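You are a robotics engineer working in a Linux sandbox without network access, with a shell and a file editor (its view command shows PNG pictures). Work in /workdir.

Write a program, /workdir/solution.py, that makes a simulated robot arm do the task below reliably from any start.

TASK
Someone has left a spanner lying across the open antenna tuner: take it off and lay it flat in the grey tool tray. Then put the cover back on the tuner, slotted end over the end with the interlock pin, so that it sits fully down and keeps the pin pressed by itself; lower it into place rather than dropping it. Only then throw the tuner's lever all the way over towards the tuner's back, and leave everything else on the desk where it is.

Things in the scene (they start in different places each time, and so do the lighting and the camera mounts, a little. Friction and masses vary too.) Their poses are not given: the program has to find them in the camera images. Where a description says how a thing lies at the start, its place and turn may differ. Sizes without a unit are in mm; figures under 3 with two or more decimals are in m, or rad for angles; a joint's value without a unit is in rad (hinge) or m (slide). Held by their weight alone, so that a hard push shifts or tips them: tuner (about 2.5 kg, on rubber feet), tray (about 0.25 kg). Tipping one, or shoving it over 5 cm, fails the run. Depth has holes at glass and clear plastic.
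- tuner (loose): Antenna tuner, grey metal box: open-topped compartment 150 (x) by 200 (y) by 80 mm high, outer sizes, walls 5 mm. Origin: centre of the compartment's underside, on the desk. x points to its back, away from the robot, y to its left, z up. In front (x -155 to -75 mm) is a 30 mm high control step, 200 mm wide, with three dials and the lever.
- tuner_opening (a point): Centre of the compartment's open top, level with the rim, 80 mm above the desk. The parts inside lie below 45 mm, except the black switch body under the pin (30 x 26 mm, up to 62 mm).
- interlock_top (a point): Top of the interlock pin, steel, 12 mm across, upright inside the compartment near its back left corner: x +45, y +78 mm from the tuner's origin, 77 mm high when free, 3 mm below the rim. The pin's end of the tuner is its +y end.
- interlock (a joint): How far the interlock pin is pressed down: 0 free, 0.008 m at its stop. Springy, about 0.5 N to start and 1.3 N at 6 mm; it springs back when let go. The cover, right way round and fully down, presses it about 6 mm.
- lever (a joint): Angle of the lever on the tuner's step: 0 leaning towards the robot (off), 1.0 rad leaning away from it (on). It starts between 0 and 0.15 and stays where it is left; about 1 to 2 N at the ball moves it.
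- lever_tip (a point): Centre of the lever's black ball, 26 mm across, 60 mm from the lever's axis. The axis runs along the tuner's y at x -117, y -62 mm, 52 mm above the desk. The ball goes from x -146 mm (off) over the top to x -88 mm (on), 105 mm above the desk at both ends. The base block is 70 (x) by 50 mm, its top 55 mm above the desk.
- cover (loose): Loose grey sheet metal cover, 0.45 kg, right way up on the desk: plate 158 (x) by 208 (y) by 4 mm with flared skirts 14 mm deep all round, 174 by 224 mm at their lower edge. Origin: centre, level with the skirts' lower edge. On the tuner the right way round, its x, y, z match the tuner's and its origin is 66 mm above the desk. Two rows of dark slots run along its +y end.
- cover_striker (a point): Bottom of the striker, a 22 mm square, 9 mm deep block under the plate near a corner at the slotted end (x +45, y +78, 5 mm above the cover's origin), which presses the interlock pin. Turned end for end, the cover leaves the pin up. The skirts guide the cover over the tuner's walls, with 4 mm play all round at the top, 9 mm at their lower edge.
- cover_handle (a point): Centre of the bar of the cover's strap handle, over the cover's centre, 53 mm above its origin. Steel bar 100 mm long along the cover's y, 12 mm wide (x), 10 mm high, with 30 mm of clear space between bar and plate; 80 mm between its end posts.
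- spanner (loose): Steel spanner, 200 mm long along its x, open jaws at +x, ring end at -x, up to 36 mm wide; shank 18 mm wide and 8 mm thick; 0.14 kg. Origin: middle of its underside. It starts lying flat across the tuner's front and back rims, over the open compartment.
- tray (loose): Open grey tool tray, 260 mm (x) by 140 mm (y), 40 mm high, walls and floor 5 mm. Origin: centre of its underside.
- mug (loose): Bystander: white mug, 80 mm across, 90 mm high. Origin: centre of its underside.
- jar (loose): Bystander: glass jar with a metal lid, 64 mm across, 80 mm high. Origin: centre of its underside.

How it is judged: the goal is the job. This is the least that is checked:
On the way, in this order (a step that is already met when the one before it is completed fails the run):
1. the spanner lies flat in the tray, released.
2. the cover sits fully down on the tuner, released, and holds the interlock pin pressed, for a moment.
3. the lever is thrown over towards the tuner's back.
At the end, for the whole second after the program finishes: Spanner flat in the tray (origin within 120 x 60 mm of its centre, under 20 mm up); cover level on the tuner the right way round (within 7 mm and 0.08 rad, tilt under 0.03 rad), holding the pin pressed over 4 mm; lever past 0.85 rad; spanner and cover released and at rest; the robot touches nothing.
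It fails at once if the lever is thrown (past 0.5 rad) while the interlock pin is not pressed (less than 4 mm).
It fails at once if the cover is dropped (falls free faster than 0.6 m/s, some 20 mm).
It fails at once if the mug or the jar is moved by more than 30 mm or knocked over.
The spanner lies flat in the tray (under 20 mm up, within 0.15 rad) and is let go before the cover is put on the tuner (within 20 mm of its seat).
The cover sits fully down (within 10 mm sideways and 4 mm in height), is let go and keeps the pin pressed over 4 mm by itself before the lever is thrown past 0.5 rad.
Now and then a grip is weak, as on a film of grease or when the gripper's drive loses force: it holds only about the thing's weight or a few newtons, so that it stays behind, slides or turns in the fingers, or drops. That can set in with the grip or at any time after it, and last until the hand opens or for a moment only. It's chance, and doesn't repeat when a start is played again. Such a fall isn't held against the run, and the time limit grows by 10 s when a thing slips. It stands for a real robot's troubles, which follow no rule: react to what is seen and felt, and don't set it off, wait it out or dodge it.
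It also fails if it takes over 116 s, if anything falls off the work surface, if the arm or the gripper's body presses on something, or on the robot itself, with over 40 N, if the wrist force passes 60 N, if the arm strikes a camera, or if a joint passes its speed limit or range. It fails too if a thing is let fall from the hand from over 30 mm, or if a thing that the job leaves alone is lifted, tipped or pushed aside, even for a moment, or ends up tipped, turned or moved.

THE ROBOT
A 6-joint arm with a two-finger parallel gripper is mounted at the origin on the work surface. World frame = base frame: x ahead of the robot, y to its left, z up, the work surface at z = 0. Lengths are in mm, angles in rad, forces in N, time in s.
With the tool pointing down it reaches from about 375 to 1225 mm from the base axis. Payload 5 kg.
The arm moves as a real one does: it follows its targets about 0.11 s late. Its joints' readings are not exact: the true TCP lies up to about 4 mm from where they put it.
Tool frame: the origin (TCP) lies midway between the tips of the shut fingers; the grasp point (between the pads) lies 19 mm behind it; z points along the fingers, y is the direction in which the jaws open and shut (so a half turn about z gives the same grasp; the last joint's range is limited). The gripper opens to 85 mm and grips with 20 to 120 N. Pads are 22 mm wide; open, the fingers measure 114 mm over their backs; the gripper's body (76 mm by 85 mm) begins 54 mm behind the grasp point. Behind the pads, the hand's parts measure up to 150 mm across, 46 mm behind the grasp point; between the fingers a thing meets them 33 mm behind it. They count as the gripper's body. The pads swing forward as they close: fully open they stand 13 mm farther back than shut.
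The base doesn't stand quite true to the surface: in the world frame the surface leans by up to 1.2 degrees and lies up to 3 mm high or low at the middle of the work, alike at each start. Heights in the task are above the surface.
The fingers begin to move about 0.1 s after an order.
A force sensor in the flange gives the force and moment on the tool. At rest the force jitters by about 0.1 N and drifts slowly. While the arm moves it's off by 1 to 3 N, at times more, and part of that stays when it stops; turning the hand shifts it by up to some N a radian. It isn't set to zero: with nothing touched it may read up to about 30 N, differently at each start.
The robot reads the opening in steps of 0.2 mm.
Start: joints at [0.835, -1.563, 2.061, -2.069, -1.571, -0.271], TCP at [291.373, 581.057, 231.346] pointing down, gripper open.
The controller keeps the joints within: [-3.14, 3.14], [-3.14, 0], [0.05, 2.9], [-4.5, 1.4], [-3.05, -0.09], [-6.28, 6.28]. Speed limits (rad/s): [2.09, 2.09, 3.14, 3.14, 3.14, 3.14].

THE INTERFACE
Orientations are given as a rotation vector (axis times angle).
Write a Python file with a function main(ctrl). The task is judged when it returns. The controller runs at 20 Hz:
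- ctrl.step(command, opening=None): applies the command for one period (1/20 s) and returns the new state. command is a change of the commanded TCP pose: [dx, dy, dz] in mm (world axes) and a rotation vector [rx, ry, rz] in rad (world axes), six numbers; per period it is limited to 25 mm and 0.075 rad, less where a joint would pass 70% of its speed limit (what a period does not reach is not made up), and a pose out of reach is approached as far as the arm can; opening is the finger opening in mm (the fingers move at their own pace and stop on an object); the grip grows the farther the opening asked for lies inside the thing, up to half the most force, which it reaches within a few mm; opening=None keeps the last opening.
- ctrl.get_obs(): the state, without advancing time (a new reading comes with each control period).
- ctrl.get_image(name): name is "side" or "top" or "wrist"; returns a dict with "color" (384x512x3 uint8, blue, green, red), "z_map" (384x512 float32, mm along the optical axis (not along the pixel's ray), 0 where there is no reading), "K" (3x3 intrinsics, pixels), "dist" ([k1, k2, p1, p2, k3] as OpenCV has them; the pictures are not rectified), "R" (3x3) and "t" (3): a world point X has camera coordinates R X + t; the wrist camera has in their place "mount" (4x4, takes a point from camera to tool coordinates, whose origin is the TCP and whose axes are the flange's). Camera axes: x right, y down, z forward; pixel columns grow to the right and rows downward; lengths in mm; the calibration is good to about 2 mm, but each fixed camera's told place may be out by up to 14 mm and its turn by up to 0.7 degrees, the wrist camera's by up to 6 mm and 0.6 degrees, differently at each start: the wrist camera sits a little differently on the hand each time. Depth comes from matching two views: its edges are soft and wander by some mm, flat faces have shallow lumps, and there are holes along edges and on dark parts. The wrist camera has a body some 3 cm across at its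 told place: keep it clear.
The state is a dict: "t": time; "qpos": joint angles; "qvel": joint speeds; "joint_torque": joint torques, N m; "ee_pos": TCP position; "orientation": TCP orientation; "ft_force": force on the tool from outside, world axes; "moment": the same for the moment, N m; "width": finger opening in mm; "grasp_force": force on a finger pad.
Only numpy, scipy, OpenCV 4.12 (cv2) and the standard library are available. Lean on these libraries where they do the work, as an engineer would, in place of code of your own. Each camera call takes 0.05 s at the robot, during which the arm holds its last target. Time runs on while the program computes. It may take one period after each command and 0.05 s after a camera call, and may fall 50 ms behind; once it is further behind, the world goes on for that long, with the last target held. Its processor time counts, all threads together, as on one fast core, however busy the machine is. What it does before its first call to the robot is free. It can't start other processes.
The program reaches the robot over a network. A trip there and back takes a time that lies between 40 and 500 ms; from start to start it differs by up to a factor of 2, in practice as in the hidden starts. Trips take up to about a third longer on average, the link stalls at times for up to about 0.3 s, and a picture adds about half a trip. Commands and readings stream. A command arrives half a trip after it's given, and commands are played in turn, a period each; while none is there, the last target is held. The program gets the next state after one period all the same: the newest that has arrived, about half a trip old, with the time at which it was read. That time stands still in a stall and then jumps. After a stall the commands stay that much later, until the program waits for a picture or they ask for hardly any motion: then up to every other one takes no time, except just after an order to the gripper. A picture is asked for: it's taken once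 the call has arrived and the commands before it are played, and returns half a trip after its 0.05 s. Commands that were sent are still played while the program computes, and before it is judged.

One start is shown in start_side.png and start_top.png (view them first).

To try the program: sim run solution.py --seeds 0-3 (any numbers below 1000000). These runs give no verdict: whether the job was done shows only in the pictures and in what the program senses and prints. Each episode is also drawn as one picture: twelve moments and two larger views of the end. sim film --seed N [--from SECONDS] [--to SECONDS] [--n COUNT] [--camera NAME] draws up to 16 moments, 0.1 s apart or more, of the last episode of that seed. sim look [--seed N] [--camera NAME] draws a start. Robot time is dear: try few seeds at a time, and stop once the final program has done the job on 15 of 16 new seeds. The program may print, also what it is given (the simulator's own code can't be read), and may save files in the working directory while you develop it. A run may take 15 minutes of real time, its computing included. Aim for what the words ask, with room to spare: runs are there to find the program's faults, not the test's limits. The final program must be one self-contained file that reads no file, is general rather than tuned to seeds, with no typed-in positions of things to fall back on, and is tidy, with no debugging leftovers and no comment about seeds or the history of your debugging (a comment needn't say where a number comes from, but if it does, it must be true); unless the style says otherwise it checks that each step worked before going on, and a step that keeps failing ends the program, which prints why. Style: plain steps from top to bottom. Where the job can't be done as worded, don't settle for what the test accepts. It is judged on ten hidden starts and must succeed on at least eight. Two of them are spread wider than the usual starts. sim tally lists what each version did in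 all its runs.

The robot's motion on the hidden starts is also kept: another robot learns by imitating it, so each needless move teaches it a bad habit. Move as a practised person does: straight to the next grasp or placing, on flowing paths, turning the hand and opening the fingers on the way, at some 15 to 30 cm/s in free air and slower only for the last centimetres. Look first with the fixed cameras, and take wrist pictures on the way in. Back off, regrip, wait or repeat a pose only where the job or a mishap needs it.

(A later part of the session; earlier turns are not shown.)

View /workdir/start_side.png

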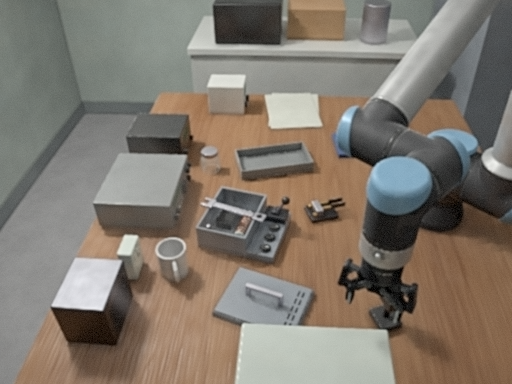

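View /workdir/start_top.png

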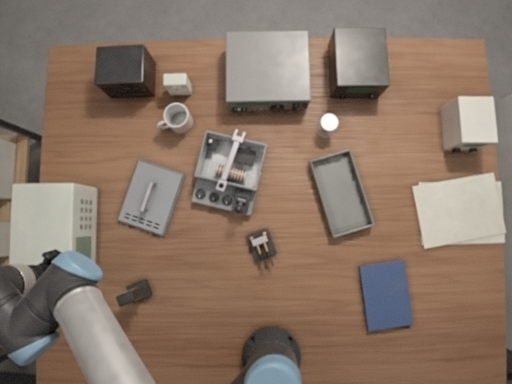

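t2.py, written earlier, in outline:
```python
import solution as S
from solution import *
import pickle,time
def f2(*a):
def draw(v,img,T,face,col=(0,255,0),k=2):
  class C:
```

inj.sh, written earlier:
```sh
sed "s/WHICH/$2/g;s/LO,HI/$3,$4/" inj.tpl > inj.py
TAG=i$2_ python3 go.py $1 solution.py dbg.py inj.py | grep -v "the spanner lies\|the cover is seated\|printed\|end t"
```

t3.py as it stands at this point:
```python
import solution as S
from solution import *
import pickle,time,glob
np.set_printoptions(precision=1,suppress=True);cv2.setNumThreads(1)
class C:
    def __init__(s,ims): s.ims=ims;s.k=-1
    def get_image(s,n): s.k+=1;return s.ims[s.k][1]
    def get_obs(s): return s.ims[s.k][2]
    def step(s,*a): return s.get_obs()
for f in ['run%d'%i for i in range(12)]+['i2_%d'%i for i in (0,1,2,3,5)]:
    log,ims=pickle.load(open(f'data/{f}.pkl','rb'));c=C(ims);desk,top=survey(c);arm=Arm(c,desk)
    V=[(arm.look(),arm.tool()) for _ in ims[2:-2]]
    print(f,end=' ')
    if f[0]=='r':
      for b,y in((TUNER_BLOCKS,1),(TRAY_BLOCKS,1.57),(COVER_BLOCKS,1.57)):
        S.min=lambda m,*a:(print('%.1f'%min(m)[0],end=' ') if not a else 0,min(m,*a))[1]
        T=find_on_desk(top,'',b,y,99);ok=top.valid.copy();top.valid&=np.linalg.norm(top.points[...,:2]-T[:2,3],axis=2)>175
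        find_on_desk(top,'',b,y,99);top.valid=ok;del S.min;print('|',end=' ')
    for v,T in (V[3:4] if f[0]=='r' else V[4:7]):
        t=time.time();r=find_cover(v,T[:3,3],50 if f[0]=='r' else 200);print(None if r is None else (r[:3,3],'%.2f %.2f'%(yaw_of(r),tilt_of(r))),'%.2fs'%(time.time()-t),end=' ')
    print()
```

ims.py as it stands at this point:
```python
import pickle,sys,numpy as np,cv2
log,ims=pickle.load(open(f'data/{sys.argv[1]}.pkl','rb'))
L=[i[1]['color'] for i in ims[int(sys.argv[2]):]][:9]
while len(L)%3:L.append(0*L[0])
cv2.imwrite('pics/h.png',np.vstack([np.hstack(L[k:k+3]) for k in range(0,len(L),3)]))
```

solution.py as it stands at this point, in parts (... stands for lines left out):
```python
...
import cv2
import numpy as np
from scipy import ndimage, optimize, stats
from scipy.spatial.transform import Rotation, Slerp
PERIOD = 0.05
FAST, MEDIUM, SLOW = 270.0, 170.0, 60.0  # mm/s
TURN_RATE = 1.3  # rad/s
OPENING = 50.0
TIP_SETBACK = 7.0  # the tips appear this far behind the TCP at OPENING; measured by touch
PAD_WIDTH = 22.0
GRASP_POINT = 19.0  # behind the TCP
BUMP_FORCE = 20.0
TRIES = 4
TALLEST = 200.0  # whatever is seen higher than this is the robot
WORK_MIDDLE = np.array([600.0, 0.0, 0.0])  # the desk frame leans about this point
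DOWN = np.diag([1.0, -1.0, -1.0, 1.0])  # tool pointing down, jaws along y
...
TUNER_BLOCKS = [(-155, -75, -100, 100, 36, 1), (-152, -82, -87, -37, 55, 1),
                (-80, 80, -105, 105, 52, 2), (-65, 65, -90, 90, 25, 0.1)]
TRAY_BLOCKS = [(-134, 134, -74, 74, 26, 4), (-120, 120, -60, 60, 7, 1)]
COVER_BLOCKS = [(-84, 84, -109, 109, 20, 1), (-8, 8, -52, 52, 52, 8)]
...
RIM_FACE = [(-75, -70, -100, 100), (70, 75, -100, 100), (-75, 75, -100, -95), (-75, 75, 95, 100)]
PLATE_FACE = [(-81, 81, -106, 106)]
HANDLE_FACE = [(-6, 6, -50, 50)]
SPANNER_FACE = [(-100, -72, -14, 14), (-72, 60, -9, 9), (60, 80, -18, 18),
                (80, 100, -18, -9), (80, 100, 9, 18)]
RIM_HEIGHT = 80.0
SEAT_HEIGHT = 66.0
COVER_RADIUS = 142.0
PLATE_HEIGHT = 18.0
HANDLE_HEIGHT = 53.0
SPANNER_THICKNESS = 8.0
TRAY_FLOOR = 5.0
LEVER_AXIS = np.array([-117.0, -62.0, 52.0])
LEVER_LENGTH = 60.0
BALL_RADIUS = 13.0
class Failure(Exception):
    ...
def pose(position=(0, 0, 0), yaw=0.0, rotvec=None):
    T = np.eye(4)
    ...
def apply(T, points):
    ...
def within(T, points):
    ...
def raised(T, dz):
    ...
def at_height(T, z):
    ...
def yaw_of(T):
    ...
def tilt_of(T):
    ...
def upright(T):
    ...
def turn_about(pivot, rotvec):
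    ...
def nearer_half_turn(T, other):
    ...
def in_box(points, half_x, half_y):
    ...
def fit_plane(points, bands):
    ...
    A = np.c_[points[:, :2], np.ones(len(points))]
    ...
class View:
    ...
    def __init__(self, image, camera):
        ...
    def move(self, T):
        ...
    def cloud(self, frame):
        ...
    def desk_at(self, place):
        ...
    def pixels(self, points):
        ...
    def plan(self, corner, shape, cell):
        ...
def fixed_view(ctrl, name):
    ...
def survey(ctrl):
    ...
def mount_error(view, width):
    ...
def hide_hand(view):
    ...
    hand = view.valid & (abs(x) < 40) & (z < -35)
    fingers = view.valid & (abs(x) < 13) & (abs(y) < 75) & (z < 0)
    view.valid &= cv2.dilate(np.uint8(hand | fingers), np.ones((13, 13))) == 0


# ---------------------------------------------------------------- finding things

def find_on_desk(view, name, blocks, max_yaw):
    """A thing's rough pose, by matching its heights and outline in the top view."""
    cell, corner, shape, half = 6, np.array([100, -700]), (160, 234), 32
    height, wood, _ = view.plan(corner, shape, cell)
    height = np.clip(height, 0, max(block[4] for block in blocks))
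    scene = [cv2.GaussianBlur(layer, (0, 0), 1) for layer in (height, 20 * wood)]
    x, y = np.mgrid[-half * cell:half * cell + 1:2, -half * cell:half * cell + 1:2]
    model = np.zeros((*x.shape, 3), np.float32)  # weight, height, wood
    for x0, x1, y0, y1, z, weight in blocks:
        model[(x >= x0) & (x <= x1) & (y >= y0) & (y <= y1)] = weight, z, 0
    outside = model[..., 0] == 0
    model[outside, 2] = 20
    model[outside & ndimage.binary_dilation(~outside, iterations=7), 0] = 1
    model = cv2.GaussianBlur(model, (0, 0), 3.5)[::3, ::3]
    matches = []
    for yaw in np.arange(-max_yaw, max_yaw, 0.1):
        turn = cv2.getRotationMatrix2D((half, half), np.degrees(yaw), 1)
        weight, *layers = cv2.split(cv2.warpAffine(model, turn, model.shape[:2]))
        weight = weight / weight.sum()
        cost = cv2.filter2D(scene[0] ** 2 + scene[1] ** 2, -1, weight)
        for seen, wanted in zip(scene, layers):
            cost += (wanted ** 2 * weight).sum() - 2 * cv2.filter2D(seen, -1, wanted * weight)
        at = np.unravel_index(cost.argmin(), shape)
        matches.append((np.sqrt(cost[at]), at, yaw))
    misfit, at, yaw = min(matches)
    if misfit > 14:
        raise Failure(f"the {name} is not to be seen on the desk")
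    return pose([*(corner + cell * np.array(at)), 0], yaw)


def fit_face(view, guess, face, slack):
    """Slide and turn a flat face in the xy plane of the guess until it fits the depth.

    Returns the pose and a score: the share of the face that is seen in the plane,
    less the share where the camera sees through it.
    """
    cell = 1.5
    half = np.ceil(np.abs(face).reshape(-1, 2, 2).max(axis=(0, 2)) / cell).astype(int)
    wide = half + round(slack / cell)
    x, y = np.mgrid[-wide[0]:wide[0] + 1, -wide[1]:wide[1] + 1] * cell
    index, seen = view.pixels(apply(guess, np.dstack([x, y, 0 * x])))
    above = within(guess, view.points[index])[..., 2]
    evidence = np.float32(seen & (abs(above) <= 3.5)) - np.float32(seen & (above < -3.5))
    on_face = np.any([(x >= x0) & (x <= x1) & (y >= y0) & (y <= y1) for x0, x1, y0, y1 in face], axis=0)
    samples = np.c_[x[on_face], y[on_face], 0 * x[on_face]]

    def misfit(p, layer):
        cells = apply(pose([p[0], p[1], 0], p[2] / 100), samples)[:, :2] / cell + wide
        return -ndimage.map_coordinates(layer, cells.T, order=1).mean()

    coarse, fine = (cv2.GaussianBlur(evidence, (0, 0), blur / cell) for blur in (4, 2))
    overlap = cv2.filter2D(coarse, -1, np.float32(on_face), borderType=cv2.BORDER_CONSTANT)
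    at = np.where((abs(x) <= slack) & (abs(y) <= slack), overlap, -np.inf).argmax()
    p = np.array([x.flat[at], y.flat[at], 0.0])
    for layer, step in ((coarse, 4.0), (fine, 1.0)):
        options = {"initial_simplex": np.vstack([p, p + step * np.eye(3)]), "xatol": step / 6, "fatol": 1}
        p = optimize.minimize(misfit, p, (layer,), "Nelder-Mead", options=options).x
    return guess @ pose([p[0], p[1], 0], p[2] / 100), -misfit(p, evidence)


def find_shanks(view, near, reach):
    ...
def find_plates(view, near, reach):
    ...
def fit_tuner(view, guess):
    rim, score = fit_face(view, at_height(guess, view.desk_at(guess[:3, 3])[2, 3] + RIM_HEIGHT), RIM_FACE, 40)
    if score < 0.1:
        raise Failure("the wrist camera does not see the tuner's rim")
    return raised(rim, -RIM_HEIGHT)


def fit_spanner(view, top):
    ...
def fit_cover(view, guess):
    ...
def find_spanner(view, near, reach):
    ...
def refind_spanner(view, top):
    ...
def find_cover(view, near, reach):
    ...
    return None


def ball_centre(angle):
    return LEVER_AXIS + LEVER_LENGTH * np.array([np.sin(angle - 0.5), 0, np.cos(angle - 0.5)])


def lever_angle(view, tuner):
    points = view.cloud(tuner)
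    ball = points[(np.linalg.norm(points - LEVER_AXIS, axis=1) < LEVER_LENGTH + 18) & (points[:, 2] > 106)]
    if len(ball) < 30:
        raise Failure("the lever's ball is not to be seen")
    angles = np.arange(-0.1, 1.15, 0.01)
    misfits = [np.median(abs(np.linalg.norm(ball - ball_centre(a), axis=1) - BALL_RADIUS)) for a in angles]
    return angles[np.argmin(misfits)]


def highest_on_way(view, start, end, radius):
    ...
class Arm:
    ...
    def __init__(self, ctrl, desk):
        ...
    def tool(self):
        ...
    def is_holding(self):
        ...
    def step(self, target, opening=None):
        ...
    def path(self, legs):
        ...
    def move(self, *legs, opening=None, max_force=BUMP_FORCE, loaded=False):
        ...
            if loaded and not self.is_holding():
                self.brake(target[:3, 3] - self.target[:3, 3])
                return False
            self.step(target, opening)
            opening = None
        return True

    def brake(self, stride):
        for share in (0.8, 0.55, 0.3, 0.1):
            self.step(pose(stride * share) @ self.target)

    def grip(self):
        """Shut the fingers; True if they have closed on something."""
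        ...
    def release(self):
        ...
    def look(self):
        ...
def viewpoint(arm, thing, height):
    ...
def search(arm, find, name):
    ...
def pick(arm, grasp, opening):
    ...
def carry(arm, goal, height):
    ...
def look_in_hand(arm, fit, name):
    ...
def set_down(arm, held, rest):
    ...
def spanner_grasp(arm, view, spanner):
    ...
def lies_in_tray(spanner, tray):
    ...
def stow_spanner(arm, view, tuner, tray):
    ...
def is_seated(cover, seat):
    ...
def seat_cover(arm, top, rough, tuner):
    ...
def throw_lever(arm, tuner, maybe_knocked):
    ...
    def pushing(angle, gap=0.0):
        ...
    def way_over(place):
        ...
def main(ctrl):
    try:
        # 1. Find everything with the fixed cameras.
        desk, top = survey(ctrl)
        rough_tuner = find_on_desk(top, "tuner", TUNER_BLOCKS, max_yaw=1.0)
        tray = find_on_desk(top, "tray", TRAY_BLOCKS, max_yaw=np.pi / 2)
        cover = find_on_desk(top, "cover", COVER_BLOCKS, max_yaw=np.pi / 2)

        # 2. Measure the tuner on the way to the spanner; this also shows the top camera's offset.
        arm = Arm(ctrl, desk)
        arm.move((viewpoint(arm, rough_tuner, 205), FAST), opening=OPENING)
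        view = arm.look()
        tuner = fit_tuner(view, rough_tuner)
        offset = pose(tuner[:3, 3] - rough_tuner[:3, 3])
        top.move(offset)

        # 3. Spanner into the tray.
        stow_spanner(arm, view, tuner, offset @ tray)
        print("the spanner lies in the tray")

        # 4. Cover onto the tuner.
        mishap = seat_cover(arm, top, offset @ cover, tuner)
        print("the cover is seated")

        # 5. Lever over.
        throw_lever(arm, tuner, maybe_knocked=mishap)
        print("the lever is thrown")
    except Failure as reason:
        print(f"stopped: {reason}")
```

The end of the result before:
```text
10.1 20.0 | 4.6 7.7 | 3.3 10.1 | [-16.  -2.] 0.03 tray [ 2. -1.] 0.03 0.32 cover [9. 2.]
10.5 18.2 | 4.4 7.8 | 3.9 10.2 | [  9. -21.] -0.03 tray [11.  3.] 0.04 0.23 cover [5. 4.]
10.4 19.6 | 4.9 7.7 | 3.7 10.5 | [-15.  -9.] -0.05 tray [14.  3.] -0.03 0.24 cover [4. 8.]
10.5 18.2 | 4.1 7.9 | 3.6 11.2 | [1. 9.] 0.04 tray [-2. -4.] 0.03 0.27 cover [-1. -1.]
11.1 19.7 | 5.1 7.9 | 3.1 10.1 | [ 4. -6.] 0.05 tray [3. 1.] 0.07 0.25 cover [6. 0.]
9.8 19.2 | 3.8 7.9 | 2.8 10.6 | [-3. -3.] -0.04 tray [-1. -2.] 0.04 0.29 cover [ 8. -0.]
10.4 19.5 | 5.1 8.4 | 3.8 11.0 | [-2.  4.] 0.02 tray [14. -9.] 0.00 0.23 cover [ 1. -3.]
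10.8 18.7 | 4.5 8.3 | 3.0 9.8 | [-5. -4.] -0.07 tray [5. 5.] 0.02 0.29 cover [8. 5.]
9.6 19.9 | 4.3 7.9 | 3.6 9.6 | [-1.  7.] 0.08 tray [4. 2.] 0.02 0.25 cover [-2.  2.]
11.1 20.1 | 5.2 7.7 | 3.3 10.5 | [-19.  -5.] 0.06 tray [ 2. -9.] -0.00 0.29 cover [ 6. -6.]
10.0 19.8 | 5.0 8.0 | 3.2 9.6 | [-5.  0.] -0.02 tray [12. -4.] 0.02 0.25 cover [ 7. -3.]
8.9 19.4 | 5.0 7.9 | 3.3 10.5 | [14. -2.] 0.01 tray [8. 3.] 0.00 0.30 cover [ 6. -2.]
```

```bash
cd /workdir; python3 - <<'E'
s=open('solution.py').read()
for a,b in [("blocks, max_yaw):","blocks, max_yaw, max_misfit):"),("misfit > 14","misfit > max_misfit"),
("TUNER_BLOCKS, max_yaw=1.0)","TUNER_BLOCKS, max_yaw=1.0, max_misfit=16)"),
("TRAY_BLOCKS, max_yaw=np.pi / 2)","TRAY_BLOCKS, max_yaw=np.pi / 2, max_misfit=7.3)"),
("COVER_BLOCKS, max_yaw=np.pi / 2)","COVER_BLOCKS, max_yaw=np.pi / 2, max_misfit=9)")]:
    assert s.count(a)==1,a
    s=s.replace(a,b)
open('solution.py','w').write(s)
E
sed -i 's/s.at+6/s.at+4/' inj.tpl; sed -i "s/r.get_image('side'); r/r.get_image('top'); r/" harness.txt
sed -n '/- the steps/,$p' solution.py
bash inj.sh 5-10 2 26 40 | grep -v "drawn\|grasp\|intray"; bash inj.sh 12-15 1 24 34 | grep -v "drawn\|seated"
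```

```text
# ---------------------------------------------------------------- the steps

def viewpoint(arm, thing, height):
    """A tool pose, x along the thing's x, from which the wrist camera sees all of the thing."""
    return at_height(nearer_half_turn(upright(thing) @ DOWN, arm.target), height) @ pose([-20, 0, 0])


def search(arm, find, name):
    """After a mishap: rise with open fingers and look for a thing where it left them."""
    print(f"looking for the {name} again")
    place = upright(arm.last_held_at)
    for offset in ([-40, 0, 0], [-150, 0, 0], [70, 0, 0]):
        above = at_height(place @ pose(offset), 250) @ DOWN
        arm.move((at_height(arm.target, max(arm.target[2, 3], 190)), MEDIUM), (above, FAST),
                 opening=OPENING, max_force=np.inf)
        view = arm.look()
        thing = find(view, place[:3, 3], 200)
        if thing is not None:
            return view, thing
    raise Failure(f"the {name} cannot be found")


def pick(arm, grasp, opening):
    approach = grasp @ pose([0, 0, -60]), FAST
    return arm.move(approach, (grasp @ pose([0, 0, -12]), MEDIUM), (grasp, SLOW), opening=opening) and arm.grip()


def carry(arm, goal, height):
    """Lift to a TCP height, cross over and come down to the goal; False if the load is lost."""
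    if arm.move((at_height(arm.target, height), 0.8 * FAST), (at_height(goal, height), FAST),
                (goal, MEDIUM), loaded=True):
        return True
    if arm.is_holding():
        raise Failure("the load has bumped into something")
    return False


def look_in_hand(arm, fit, name):
    """A wrist view and the held thing's pose in it, which is None if the thing is gone."""
    for _ in range(2):
        view = arm.look()
        if not arm.is_holding():
            return view, None
        held = fit(view)
        if held is not None:
            return view, held
    raise Failure(f"the {name} cannot be made out in the hand")


def set_down(arm, held, rest):
    """Lower the held thing, now at the pose held, to its resting pose and let go."""
    goal = rest @ np.linalg.inv(held) @ arm.tool()
    lowered = arm.move((raised(goal, 22), MEDIUM), (goal, SLOW), max_force=10, loaded=True)
    arm.release()
    return lowered


def spanner_grasp(arm, view, spanner):
    """The tool pose and opening nearest the spanner's middle at which the fingers have room."""
    pitch = np.clip(-np.arcsin(spanner[2, 0]), -0.35, 0.35)
    options = []
    for shift in (0, 12, -12, 24, -24, 36, -36):
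        frame = pose(apply(spanner, [shift, 0, 0]), yaw_of(spanner)) @ pose(rotvec=[0, pitch, 0])
        points = in_box(view.cloud(frame), PAD_WIDTH / 2 + 4, 80)
        for opening in (OPENING - 8, 26):
            out = abs(points[:, 1]) - opening / 2
            underside = np.select([abs(points[:, 1]) < 13, out < 9, out < 17, out < 42], [np.inf, 0, 10, 40], np.inf)
            rise = max(np.sort(points[:, 2] - underside)[-20] + 1, 0)
            options.append((rise + abs(shift) / 12 - opening / 20, rise, opening, frame))
    _, rise, opening, frame = min(options, key=lambda option: option[0])
    if rise > SPANNER_THICKNESS - 2:
        raise Failure("there is no room for the fingers beside the spanner")
    return nearer_half_turn(frame @ pose([0, 0, rise]) @ DOWN, arm.target), opening


def lies_in_tray(spanner, tray):
    ends = within(tray, apply(spanner, [[-95, 0, 0], [95, 0, 0]]))
    return (abs(ends) < [135, 70, TRAY_FLOOR + 8]).all() and tilt_of(spanner) < 0.1


def stow_spanner(arm, view, tuner, tray):
    spanner = find_spanner(view, tuner[:3, 3], 70)
    for _ in range(TRIES):
        if spanner is None:
            view, spanner = search(arm, find_spanner, "spanner")
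            if lies_in_tray(spanner, tray):
                return
        grasp, opening = spanner_grasp(arm, view, spanner)
        top_in_hand = np.linalg.inv(grasp) @ spanner @ pose([0, 0, SPANNER_THICKNESS])
        over_tray = raised(nearer_half_turn(tray, spanner), 85) @ np.linalg.inv(top_in_hand)
        spanner = None
        if not (pick(arm, grasp, opening) and carry(arm, over_tray, tuner[2, 3] + 140)):
            continue

        view, held = look_in_hand(arm, lambda v: refind_spanner(v, arm.tool() @ top_in_hand), "spanner")
        if held is None:
            continue
        tray = at_height(tray, view.desk_at(tray[:3, 3])[2, 3])
        rest = raised(nearer_half_turn(tray, held), TRAY_FLOOR)
        if set_down(arm, held, raised(rest, 2)):
            laid = fit_spanner(arm.look(), raised(rest, SPANNER_THICKNESS))
            if laid is not None and lies_in_tray(laid, tray):
                return
    raise Failure("the spanner could not be laid in the tray")


def is_seated(cover, seat):
    off = np.linalg.inv(seat) @ cover
    return (abs(off[:3, 3]) < [9, 9, 2.0]).all() and abs(yaw_of(off)) < 0.08 and tilt_of(off) < 0.04


def seat_cover(arm, top, rough, tuner):
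    """Put the cover on. Returns True if that took more than one go."""
    seat = raised(tuner, SEAT_HEIGHT)
    above = viewpoint(arm, rough @ pose(yaw=np.pi / 2), 185)
    height = max(highest_on_way(top, arm.target, above, 60) + 30, 150)
    arm.move((at_height(arm.target, height), FAST), (at_height(above, max(height, above[2, 3])), FAST))
    view = arm.look()
    cover = find_cover(view, rough[:3, 3], 50)
    for attempt in range(TRIES):
        if cover is None:
            view, cover = search(arm, find_cover, "cover")
            if is_seated(cover, seat):
                return True
        grasp = cover @ pose([0, 0, HANDLE_HEIGHT - GRASP_POINT], np.pi / 2) @ DOWN
        grasp = nearer_half_turn(grasp, arm.target)
        in_hand = np.linalg.inv(grasp) @ cover
        over_seat = raised(seat, 42) @ np.linalg.inv(in_hand)
        tallest = max(highest_on_way(v, cover, seat, COVER_RADIUS + 23) for v in (top, view))
        hang = in_hand[2, 3] + COVER_RADIUS * np.sin(tilt_of(cover))
        cover = None
        if not (pick(arm, grasp, 36) and carry(arm, over_seat, tallest + 25 + hang)):
            continue

        _, held = look_in_hand(arm, lambda v: fit_cover(v, arm.tool() @ in_hand), "cover")
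        if held is None:
            continue
        set_down(arm, held, raised(seat, 0.7))
        laid = fit_cover(arm.look(), seat)
        if laid is not None and is_seated(laid, seat):
            return attempt > 0
    raise Failure("the cover could not be seated on the tuner")


def throw_lever(arm, tuner, maybe_knocked):
    """Straddle the ball with the open fingers and roll it over with the nearer pad."""
    hand = nearer_half_turn(pose(yaw=np.pi / 2) @ DOWN, np.linalg.inv(tuner) @ arm.target)
    clear = tuner[2, 3] + 145

    def pushing(angle, gap=0.0):
        offset = [OPENING / 2 - BALL_RADIUS - gap, 0, BALL_RADIUS * angle - 27]
        return tuner @ pose(ball_centre(angle) + offset) @ hand

    def way_over(place):
        return (at_height(arm.target, max(clear, arm.target[2, 3])), MEDIUM), (at_height(place, clear), FAST)

    angle, aim = 0.0, 1.01
    if maybe_knocked:
        arm.move(*way_over(pushing(0.5)))
        angle = lever_angle(arm.look(), tuner)
    for _ in range(TRIES):
        start = pushing(angle, gap=8)
        arc = [(pushing(a), 1.5 * SLOW) for a in np.linspace(angle, aim - 0.1, 6)]
        arm.move(*way_over(start), (start, MEDIUM), *arc, (pushing(aim), SLOW / 3))
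        arm.move((at_height(pushing(aim, gap=15), clear), MEDIUM), max_force=np.inf)
        angle = lever_angle(arm.look(), tuner)
        if angle > 0.93:
            return
        aim += min(1.0 - angle, 0.08)
    raise Failure("the lever does not go all the way over")


def main(ctrl):
    try:
        # 1. Find everything with the fixed cameras.
        desk, top = survey(ctrl)
        rough_tuner = find_on_desk(top, "tuner", TUNER_BLOCKS, max_yaw=1.0, max_misfit=16)
        tray = find_on_desk(top, "tray", TRAY_BLOCKS, max_yaw=np.pi / 2, max_misfit=7.3)
        cover = find_on_desk(top, "cover", COVER_BLOCKS, max_yaw=np.pi / 2, max_misfit=9)

        # 2. Measure the tuner on the way to the spanner; this also shows the top camera's offset.
        arm = Arm(ctrl, desk)
        arm.move((viewpoint(arm, rough_tuner, 205), FAST), opening=OPENING)
        view = arm.look()
        tuner = fit_tuner(view, rough_tuner)
        offset = pose(tuner[:3, 3] - rough_tuner[:3, 3])
        top.move(offset)

        # 3. Spanner into the tray.
        stow_spanner(arm, view, tuner, offset @ tray)
        print("the spanner lies in the tray")

        # 4. Cover onto the tuner.
        mishap = seat_cover(arm, top, offset @ cover, tuner)
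        print("the cover is seated")

        # 5. Lever over.
        throw_lever(arm, tuner, maybe_knocked=mishap)
        print("the lever is thrown")
    except Failure as reason:
        print(f"stopped: {reason}")
seed 5: ran (35.55 s, 1.31 s of it while the program computed)
  peaks (forces smoothed over 0.04 s; joint_speed as a share of its limit): {'wrist_N': 6.95, 'joint_speed': 0.33}
    loosen at 31
    [5:0.28][5:0.24] setdown True [ 1.41  0.09 70.68] yaw -0.001 tilt 0.002
    [1:0.84][1:0.44]looking for the cover again
    [1:0.74][1:0.42] seated False [  -1.49 -156.49  -21.15] yaw 0.072 tilt 0.369
    [1:0.51][1:0.19] setdown True [ 0.   -1.93 39.23] yaw -0.013 tilt 0.006
    [1:0.53][1:0.29] seated True [-0.21  0.05  0.47] yaw -0.003 tilt 0.007
     lever -0.01
     lever 0.99
    the lever is thrown
seed 6: ran (40.72 s, 1.4 s of it while the program computed)
  peaks (forces smoothed over 0.04 s; joint_speed as a share of its limit): {'wrist_N': 6.85, 'joint_speed': 0.4}
    loosen at 27
    [5:0.27][5:0.24] setdown True [-1.48  1.44 67.29] yaw -0.001 tilt 0.005
    [1:0.84][1:0.42]looking for the cover again
    [1:0.81][1:0.35] seated False [-100.93 -158.39   -4.54] yaw -0.122 tilt 0.566
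    [1:0.51][1:0.18] setdown True [-0.47 -4.35 39.13] yaw -0.000 tilt 0.003
    [1:0.53][1:0.31] seated True [-0.07  0.38 -0.33] yaw 0.001 tilt 0.006
     lever -0.01
     lever 0.98
    the lever is thrown
seed 7: ran (39.1 s, 1.38 s of it while the program computed)
  peaks (forces smoothed over 0.04 s; joint_speed as a share of its limit): {'wrist_N': 12.42, 'joint_speed': 0.58}
    loosen at 28
    [5:0.30][5:0.25] setdown True [-0.25  0.81 69.94] yaw -0.008 tilt 0.001
    [1:0.85][1:0.45]looking for the cover again
    [1:0.80][1:0.57] seated False [-117.44  126.04  -24.03] yaw -1.000 tilt 0.488
    [1:0.53][1:0.24] setdown True [-0.48  0.56 40.03] yaw 0.002 tilt 0.007
    [1:0.55][1:0.32] seated True [-0.11 -0.06  0.32] yaw -0.001 tilt 0.003
     lever 0.11
     lever 0.98
    the lever is thrown
seed 8: ran (40.32 s, 1.27 s of it while the program computed)
  peaks (forces smoothed over 0.04 s; joint_speed as a share of its limit): {'wrist_N': 6.58, 'joint_speed': 0.32}
    loosen at 28
    [5:0.32][5:0.27] setdown True [ 1.36  0.32 70.56] yaw -0.003 tilt 0.002
    [1:0.84][1:0.40]looking for the cover again
    [1:0.85][1:0.26] seated False [ 45.17 284.2  -64.19] yaw 2.031 tilt 0.009
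    [1:0.52][1:0.20] setdown True [-0.04 -1.09 39.49] yaw 0.001 tilt 0.002
    [1:0.55][1:0.33] seated True [-0.    0.25 -0.3 ] yaw -0.003 tilt 0.004
     lever 0.02
     lever 1.00
    the lever is thrown
seed 9: ran (40.7 s, 1.54 s of it while the program computed)
  peaks (forces smoothed over 0.04 s; joint_speed as a share of its limit): {'wrist_N': 6.73, 'joint_speed': 0.32}
    loosen at 31
    [5:0.29][5:0.25] setdown True [ 0.02  1.48 71.49] yaw -0.001 tilt 0.003
    [1:0.85][1:0.36]looking for the cover again
    [1:0.83][1:0.53] seated False [-153.88 -177.61  -49.85] yaw -1.883 tilt 0.182
    looking for the cover again
    [1:0.83][1:0.34] seated False [-148.5  -177.11  -50.2 ] yaw -1.842 tilt 0.178
    [1:0.53][1:0.21] setdown True [ 0.27 -0.07 40.53] yaw 0.001 tilt 0.001
    [1:0.54][1:0.32] seated True [-0.22 -0.19  0.31] yaw -0.002 tilt 0.010
     lever 0.07
     lever 0.98
    the lever is thrown
seed 10: ran (37.17 s, 1.42 s of it while the program computed)
  peaks (forces smoothed over 0.04 s; joint_speed as a share of its limit): {'wrist_N': 6.06, 'joint_speed': 0.31}
    loosen at 32
    [5:0.30][5:0.25] setdown True [-0.    1.16 69.19] yaw -0.010 tilt 0.005
    [1:0.85][1:0.43]looking for the cover again
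    [1:0.83][1:0.22] seated False [-98.77 159.45 -25.31] yaw 0.671 tilt 0.379
    [1:0.52][1:0.21] setdown True [-0.29  2.65 39.42] yaw -0.000 tilt 0.004
    [1:0.54][1:0.32] seated True [ 0.31 -0.2   0.11] yaw 0.000 tilt 0.017
     lever 0.11
     lever 0.99
    the lever is thrown
6 run
seed 12: ran (35.19 s, 1.43 s of it while the program computed)
  peaks (forces smoothed over 0.04 s; joint_speed as a share of its limit): {'wrist_N': 6.36, 'joint_speed': 0.31}
    loosen at 29
    [4:0.14][5:0.45][5:0.62] grasp [-0.  0.  0.] 42.0 [606.33  17.79  82.45] tilt 0.00
    looking for the spanner again
    [5:0.56][5:0.75] intray False [  3.37 112.71   0.91] yaw -0.016 tilt 0.011
     grasp [ 0.   -0.02  2.51] 26 [ 580.89 -272.21    3.75] tilt 0.01
    [5:0.28][5:0.24] setdown True [ 1.51  0.14 67.5 ] yaw -0.000 tilt 0.005
    [5:0.44][5:0.38] intray True [-1.46  0.07  4.18] yaw -0.001 tilt 0.005
    [1:0.82][1:0.39][1:0.52][1:0.23] setdown True [-1.83  0.45 39.1 ] yaw -0.000 tilt 0.002
     lever 0.99
    the lever is thrown
seed 13: ran (35.19 s, 1.46 s of it while the program computed)
  peaks (forces smoothed over 0.04 s; joint_speed as a share of its limit): {'wrist_N': 8.98, 'joint_speed': 0.36}
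    loosen at 26
    [4:0.23][5:0.45][5:0.54] grasp [-0. -0.  0.] 42.0 [595.63  49.2   83.04] tilt 0.00
    looking for the spanner again
    [5:0.58][5:0.75] intray False [ 86.99 183.33   0.2 ] yaw -0.072 tilt 0.010
     grasp [ 0.   -0.02  3.18] 42.0 [ 479.24 -174.28    3.07] tilt 0.01
    [5:0.31][5:0.25] setdown True [ 1.44  0.21 69.25] yaw -0.000 tilt 0.008
    [5:0.46][5:0.39] intray True [-0.03 -0.03  5.07] yaw -0.000 tilt 0.006
    [1:0.84][1:0.41][1:0.53][1:0.22] setdown True [-1.82 -1.01 39.92] yaw -0.000 tilt 0.002
     lever 0.99
    the lever is thrown
seed 14: ran (28.34 s, 1.26 s of it while the program computed)
  peaks (forces smoothed over 0.04 s; joint_speed as a share of its limit): {'wrist_N': 8.03, 'joint_speed': 0.29}
    loosen at 33
    [4:0.37][5:0.61][5:0.44] grasp [ 0.  0. -0.] 42.0 [ 589.55 -123.66   81.22] tilt 0.00
    looking for the spanner again
    [5:0.71][5:0.52] intray True [ 4.71 -8.16  4.75] yaw -0.029 tilt 0.007
    [1:0.86][1:0.45][1:0.53][1:0.23] setdown True [-0.44  1.66 40.56] yaw 0.001 tilt 0.002
     lever 0.98
    the lever is thrown
seed 15: ran (30.58 s, 1.23 s of it while the program computed)
  peaks (forces smoothed over 0.04 s; joint_speed as a share of its limit): {'wrist_N': 5.57, 'joint_speed': 0.55}
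    loosen at 30
    [4:0.41][5:0.48][5:0.66] grasp [0. 0. 0.] 42.0 [ 593.44 -126.07   80.96] tilt 0.00
    looking for the spanner again
    [5:0.77][5:0.59] intray True [0.49 9.31 4.38] yaw 0.031 tilt 0.008
    [1:0.85][1:0.41][1:0.53][1:0.25] setdown True [-0.34  1.41 41.02] yaw -0.000 tilt 0.003
     lever 0.99
    the lever is thrown
4 run
```

```bash
cd /workdir; cat > t6.py <<'E'
import pickle,sys
src=open('solution.py').read().replace("(abs(above) <= 3.5)","(above<=3.5)&(above>=-B)").replace("above < -3.5","above < -B");exec(src)
from t2 import draw
np.set_printoptions(precision=1,suppress=True)
class C:
    def __init__(s,ims): s.ims=ims;s.k=-1
    def get_image(s,n): s.k+=1;return s.ims[s.k][1]
    def get_obs(s): return s.ims[s.k][2]
    def step(s,*a): return s.get_obs()
out=[]
for f in ['i1_12','i1_13']+['run%d'%i for i in range(12)]:
    log,ims=pickle.load(open(f'data/{f}.pkl','rb'));c=C(ims);desk,top=survey(c);arm=Arm(c,desk);v=arm.look()
    g=find_on_desk(top,'',TUNER_BLOCKS,1,99);g=at_height(g,v.desk_at(g[:3,3])[2,3]+80);T0=None
    for B in (3.5,5,6.5):
        T,s=fit_face(v,g,RIM_FACE,40);T0=T if T0 is None else T0;print('%.2f'%s,within(T0,T[:3,3])[:2],'%.3f'%(yaw_of(T)-yaw_of(T0)),end=' | ')
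        if f[0]=='i' and B==5:
            a=cv2.resize(v.image['color'],None,fx=2,fy=2);h=cv2.applyColorMap(np.clip((v.points[...,2]-g[2,3]+20)*8,0,255).astype(np.uint8),cv2.COLORMAP_TURBO);h[~v.valid]=0
            draw(v,a,T,RIM_FACE);out.append(np.hstack([a[:640,150:950],cv2.resize(h,None,fx=2,fy=2)[:640,150:950]]))
    print(f)
cv2.imwrite('pics/h.png',np.vstack(out))
E
python3 t6.py
```

View /workdir/pics/h.png

```text
0.14 [0. 0.] 0.000 | 0.22 [0. 0.] 0.000 | 0.26 [0. 0.] 0.000 | i1_12
0.23 [0. 0.] 0.000 | 0.32 [0.1 0.1] -0.001 | 0.36 [0.1 0. ] -0.000 | i1_13
0.33 [ 0. -0.] 0.000 | 0.39 [0.1 0. ] 0.002 | 0.43 [ 0.2 -0.1] 0.002 | run0
0.29 [0. 0.] 0.000 | 0.38 [ 0.1 -0.1] 0.000 | 0.44 [ 0.3 -0.1] 0.002 | run1
0.26 [-0.  0.] 0.000 | 0.34 [0.1 0.1] -0.001 | 0.40 [0.  0.1] 0.001 | run2
0.28 [ 0. -0.] 0.000 | 0.37 [0.1 0. ] 0.001 | 0.42 [0.3 0. ] 0.000 | run3
0.34 [ 0. -0.] 0.000 | 0.42 [ 0.1 -0. ] -0.000 | 0.47 [ 0.1 -0.1] -0.001 | run4
0.36 [ 0. -0.] 0.000 | 0.45 [0.1 0.1] 0.001 | 0.49 [0.2 0.1] 0.000 | run5
0.37 [0. 0.] 0.000 | 0.44 [0. 0.] -0.001 | 0.50 [ 0.1 -0.1] -0.002 | run6
0.40 [ 0. -0.] 0.000 | 0.48 [ 0. -0.] 0.000 | 0.53 [ 0.2 -0.1] -0.001 | run7
0.26 [0. 0.] 0.000 | 0.35 [ 0.1 -0.1] 0.000 | 0.42 [ 0.1 -0.1] 0.000 | run8
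0.28 [ 0. -0.] 0.000 | 0.35 [0.1 0.1] 0.001 | 0.41 [0.1 0. ] 0.000 | run9
0.29 [ 0. -0.] 0.000 | 0.37 [0.2 0. ] 0.000 | 0.42 [ 0.3 -0.1] 0.000 | run10
0.40 [0. 0.] 0.000 | 0.47 [ 0.1 -0.1] 0.000 | 0.53 [ 0.2 -0.1] 0.001 | run11
```

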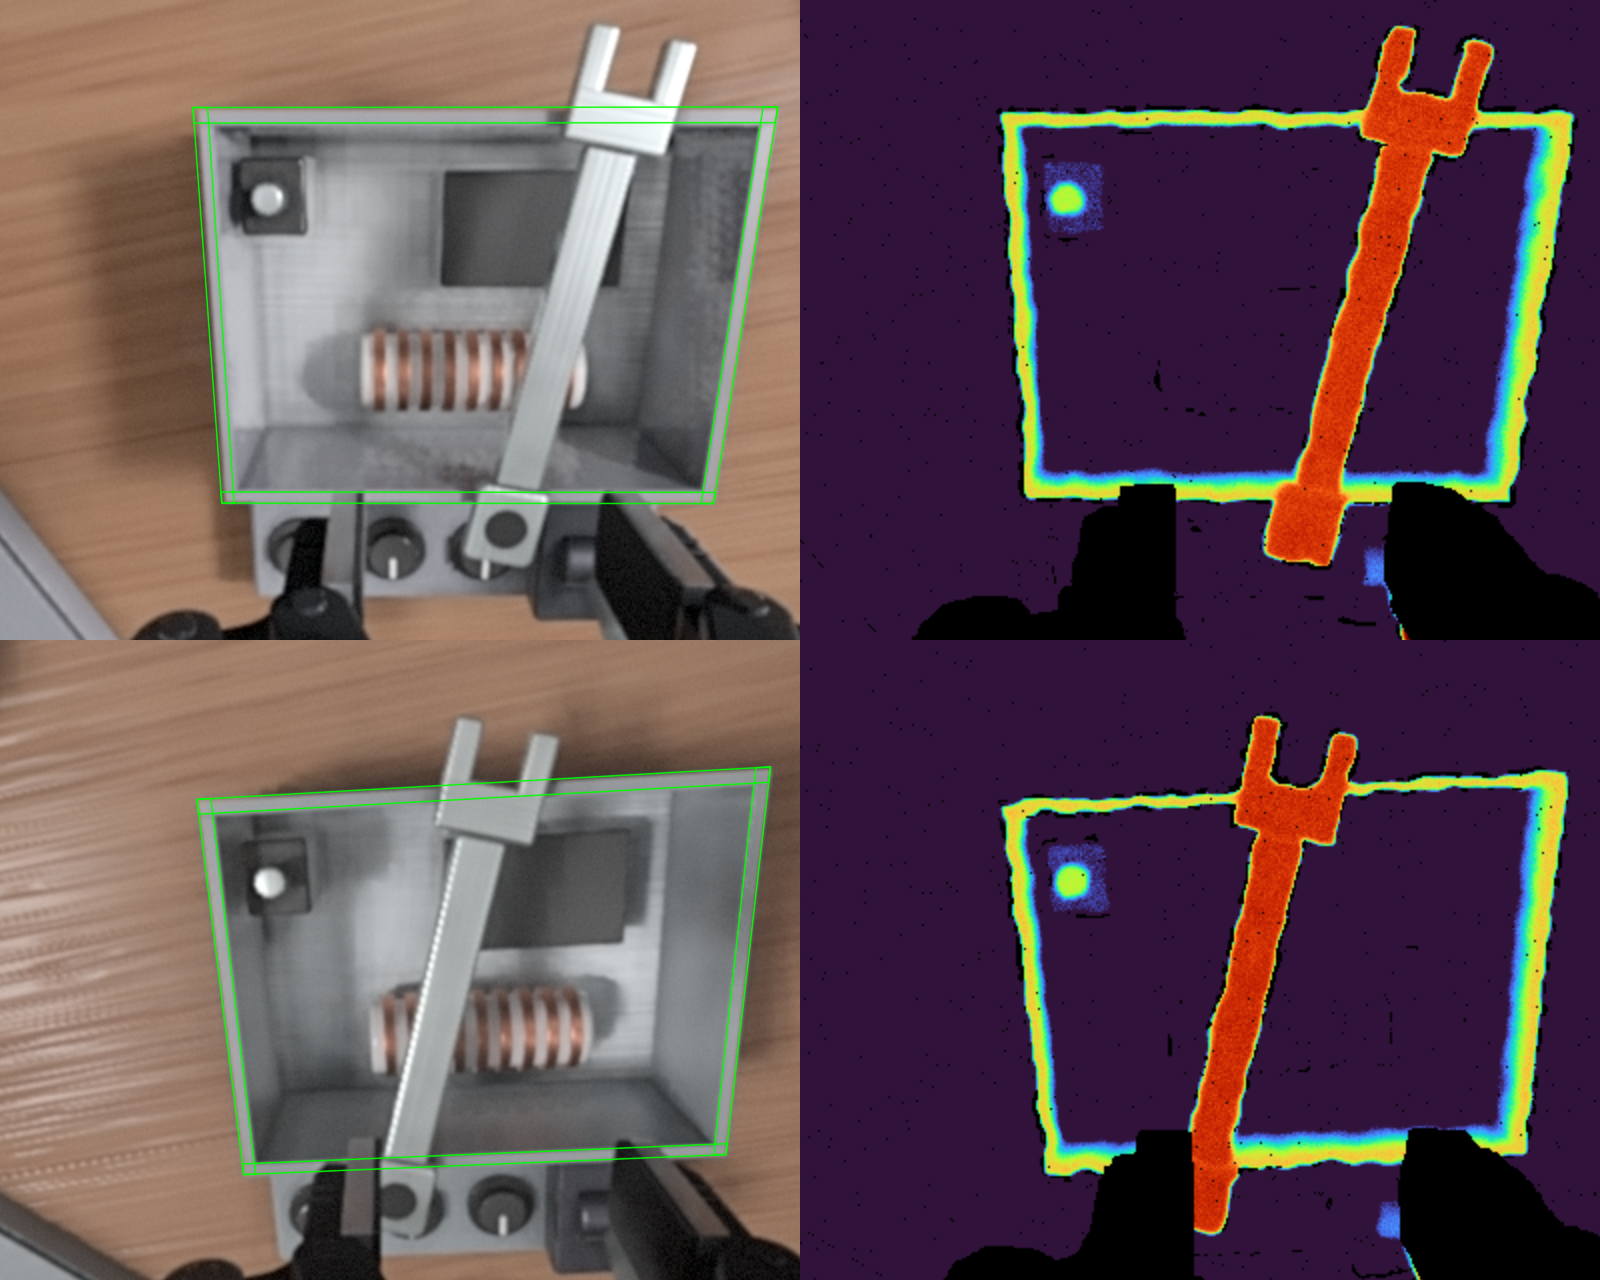

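```bash
cd /workdir; python3 - <<'E'
s=open('solution.py').read()
def rep(a,b):
    global s
    assert s.count(a)==1,a
    s=s.replace(a,b)
rep("face, slack):","face, slack, band=3.5):")
rep("seen in the plane,\n    less","seen within the band\n    about the plane, less")
rep("(abs(above) <= 3.5)","(abs(above) <= band)");rep("above < -3.5","above < -band")
rep('''    rim, score = fit_face(view, at_height(guess, view.desk_at(guess[:3, 3])[2, 3] + RIM_HEIGHT), RIM_FACE, 40)
    if score < 0.1:''','''    """The tuner's pose, from its rim."""
    rim = at_height(guess, view.desk_at(guess[:3, 3])[2, 3] + RIM_HEIGHT)
    rim, score = fit_face(view, rim, RIM_FACE, 40, band=6)
    if score < 0.05:''')
rep('''    def brake(''','''    def travel(self, *legs, opening=None):
        """A move through what should be free air."""
        if not self.move(*legs, opening=opening):
            raise Failure("the hand has bumped into something")

    def brake(''')
rep("arm.move((viewpoint(","arm.travel((viewpoint(")
rep("    arm.move((at_height(arm.target, height), FAST)","    arm.travel((at_height(arm.target, height), FAST)")
rep("arm.move(*way_over(pushing(0.5)))","arm.travel(*way_over(pushing(0.5)))")
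rep('''    approach = grasp @ pose([0, 0, -60]), FAST
    return arm.move(approach, (grasp @ pose([0, 0, -12]), MEDIUM), (grasp, SLOW), opening=opening) and arm.grip()
''','''    """Come in along the fingers and shut them; True if they hold something."""
    legs = (grasp @ pose([0, 0, -60]), FAST), (grasp @ pose([0, 0, -12]), MEDIUM), (grasp, SLOW)
    return arm.move(*legs, opening=opening) and arm.grip()
''')
rep('''            out = abs(points[:, 1]) - opening / 2
            underside = np.select([abs(points[:, 1]) < 13, out < 9, out < 17, out < 42], [np.inf, 0, 10, 40], np.inf)
''','''            # Outwards from the opening come pad, finger and linkage, each higher above the tips.
            out = abs(points[:, 1]) - opening / 2
            underside = np.select([out < 9, out < 17, out < 42], [0, 10, 40], np.inf)
''')
rep('''PAD_WIDTH / 2 + 4, 80)
''','''PAD_WIDTH / 2 + 4, 80)
        points = points[abs(points[:, 1]) > 13]
''')
rep("def stow_spanner(arm, view, tuner, tray):\n",'def stow_spanner(arm, view, tuner, tray):\n    """Pick the spanner, see how it sits in the hand, lay it in the tray and check it there."""\n')
rep('"""Put the cover on. Returns True if that took more than one go."""','"""Pick the cover, see how it sits in the hand, lower it onto the tuner and check it there.\n\n    Returns True if that took more than one go.\n    """')
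rep("def lever_angle(view, tuner):\n",'def lever_angle(view, tuner):\n    """The angle that best explains what is seen of the ball."""\n')
open('solution.py','w').write(s)
E
awk 'length>112' solution.py; wc -l solution.py
cat > ends.py <<'E'
import sys,cv2,re,numpy as np
P=re.findall(r'picture: (\S+)',open(sys.argv[1]).read())
L=[cv2.resize(cv2.imread(p)[675:],None,fx=.8,fy=.8,interpolation=cv2.INTER_AREA) for p in P]
cv2.imwrite('pics/h.png',np.vstack([np.hstack(L[k:k+2]) for k in range(0,len(L),2)]))
E
sim run solution.py --seeds 100-103 > a.log; sim run solution.py --seeds 104-107 >> a.log; grep -v "printed\|drawn" a.log; python3 ends.py a.log
```

View /workdir/pics/h.png

```text
737 solution.py
seed 100: ran (29.93 s, 1.23 s of it while the program computed)
  peaks (forces smoothed over 0.04 s; joint_speed as a share of its limit): {'wrist_N': 6.11, 'joint_speed': 0.3}
    the spanner lies in the tray
    the cover is seated
    the lever is thrown
seed 101: ran (27.91 s, 1.11 s of it while the program computed)
  peaks (forces smoothed over 0.04 s; joint_speed as a share of its limit): {'wrist_N': 23.24, 'joint_speed': 0.4}
    the spanner lies in the tray
    the cover is seated
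    the lever is thrown
seed 102: ran (28.09 s, 1.33 s of it while the program computed)
  peaks (forces smoothed over 0.04 s; joint_speed as a share of its limit): {'wrist_N': 13.76, 'joint_speed': 0.55}
    the spanner lies in the tray
    the cover is seated
    the lever is thrown
seed 103: ran (30.19 s, 1.16 s of it while the program computed)
  peaks (forces smoothed over 0.04 s; joint_speed as a share of its limit): {'wrist_N': 6.45, 'joint_speed': 0.55}
    the spanner lies in the tray
    the cover is seated
    the lever is thrown
4 run
seed 104: ran (29.29 s, 1.13 s of it while the program computed)
  peaks (forces smoothed over 0.04 s; joint_speed as a share of its limit): {'wrist_N': 5.39, 'joint_speed': 0.51}
    the spanner lies in the tray
    the cover is seated
    the lever is thrown
seed 105: ran (30.45 s, 1.16 s of it while the program computed)
  peaks (forces smoothed over 0.04 s; joint_speed as a share of its limit): {'wrist_N': 17.24, 'joint_speed': 0.27}
    the spanner lies in the tray
    the cover is seated
    the lever is thrown
seed 106: ran (29.72 s, 1.23 s of it while the program computed)
  peaks (forces smoothed over 0.04 s; joint_speed as a share of its limit): {'wrist_N': 9.52, 'joint_speed': 0.57}
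    the spanner lies in the tray
    the cover is seated
    the lever is thrown
seed 107: ran (29.18 s, 1.11 s of it while the program computed)
  peaks (forces smoothed over 0.04 s; joint_speed as a share of its limit): {'wrist_N': 13.12, 'joint_speed': 0.28}
    the spanner lies in the tray
    the cover is seated
    the lever is thrown
4 run
```

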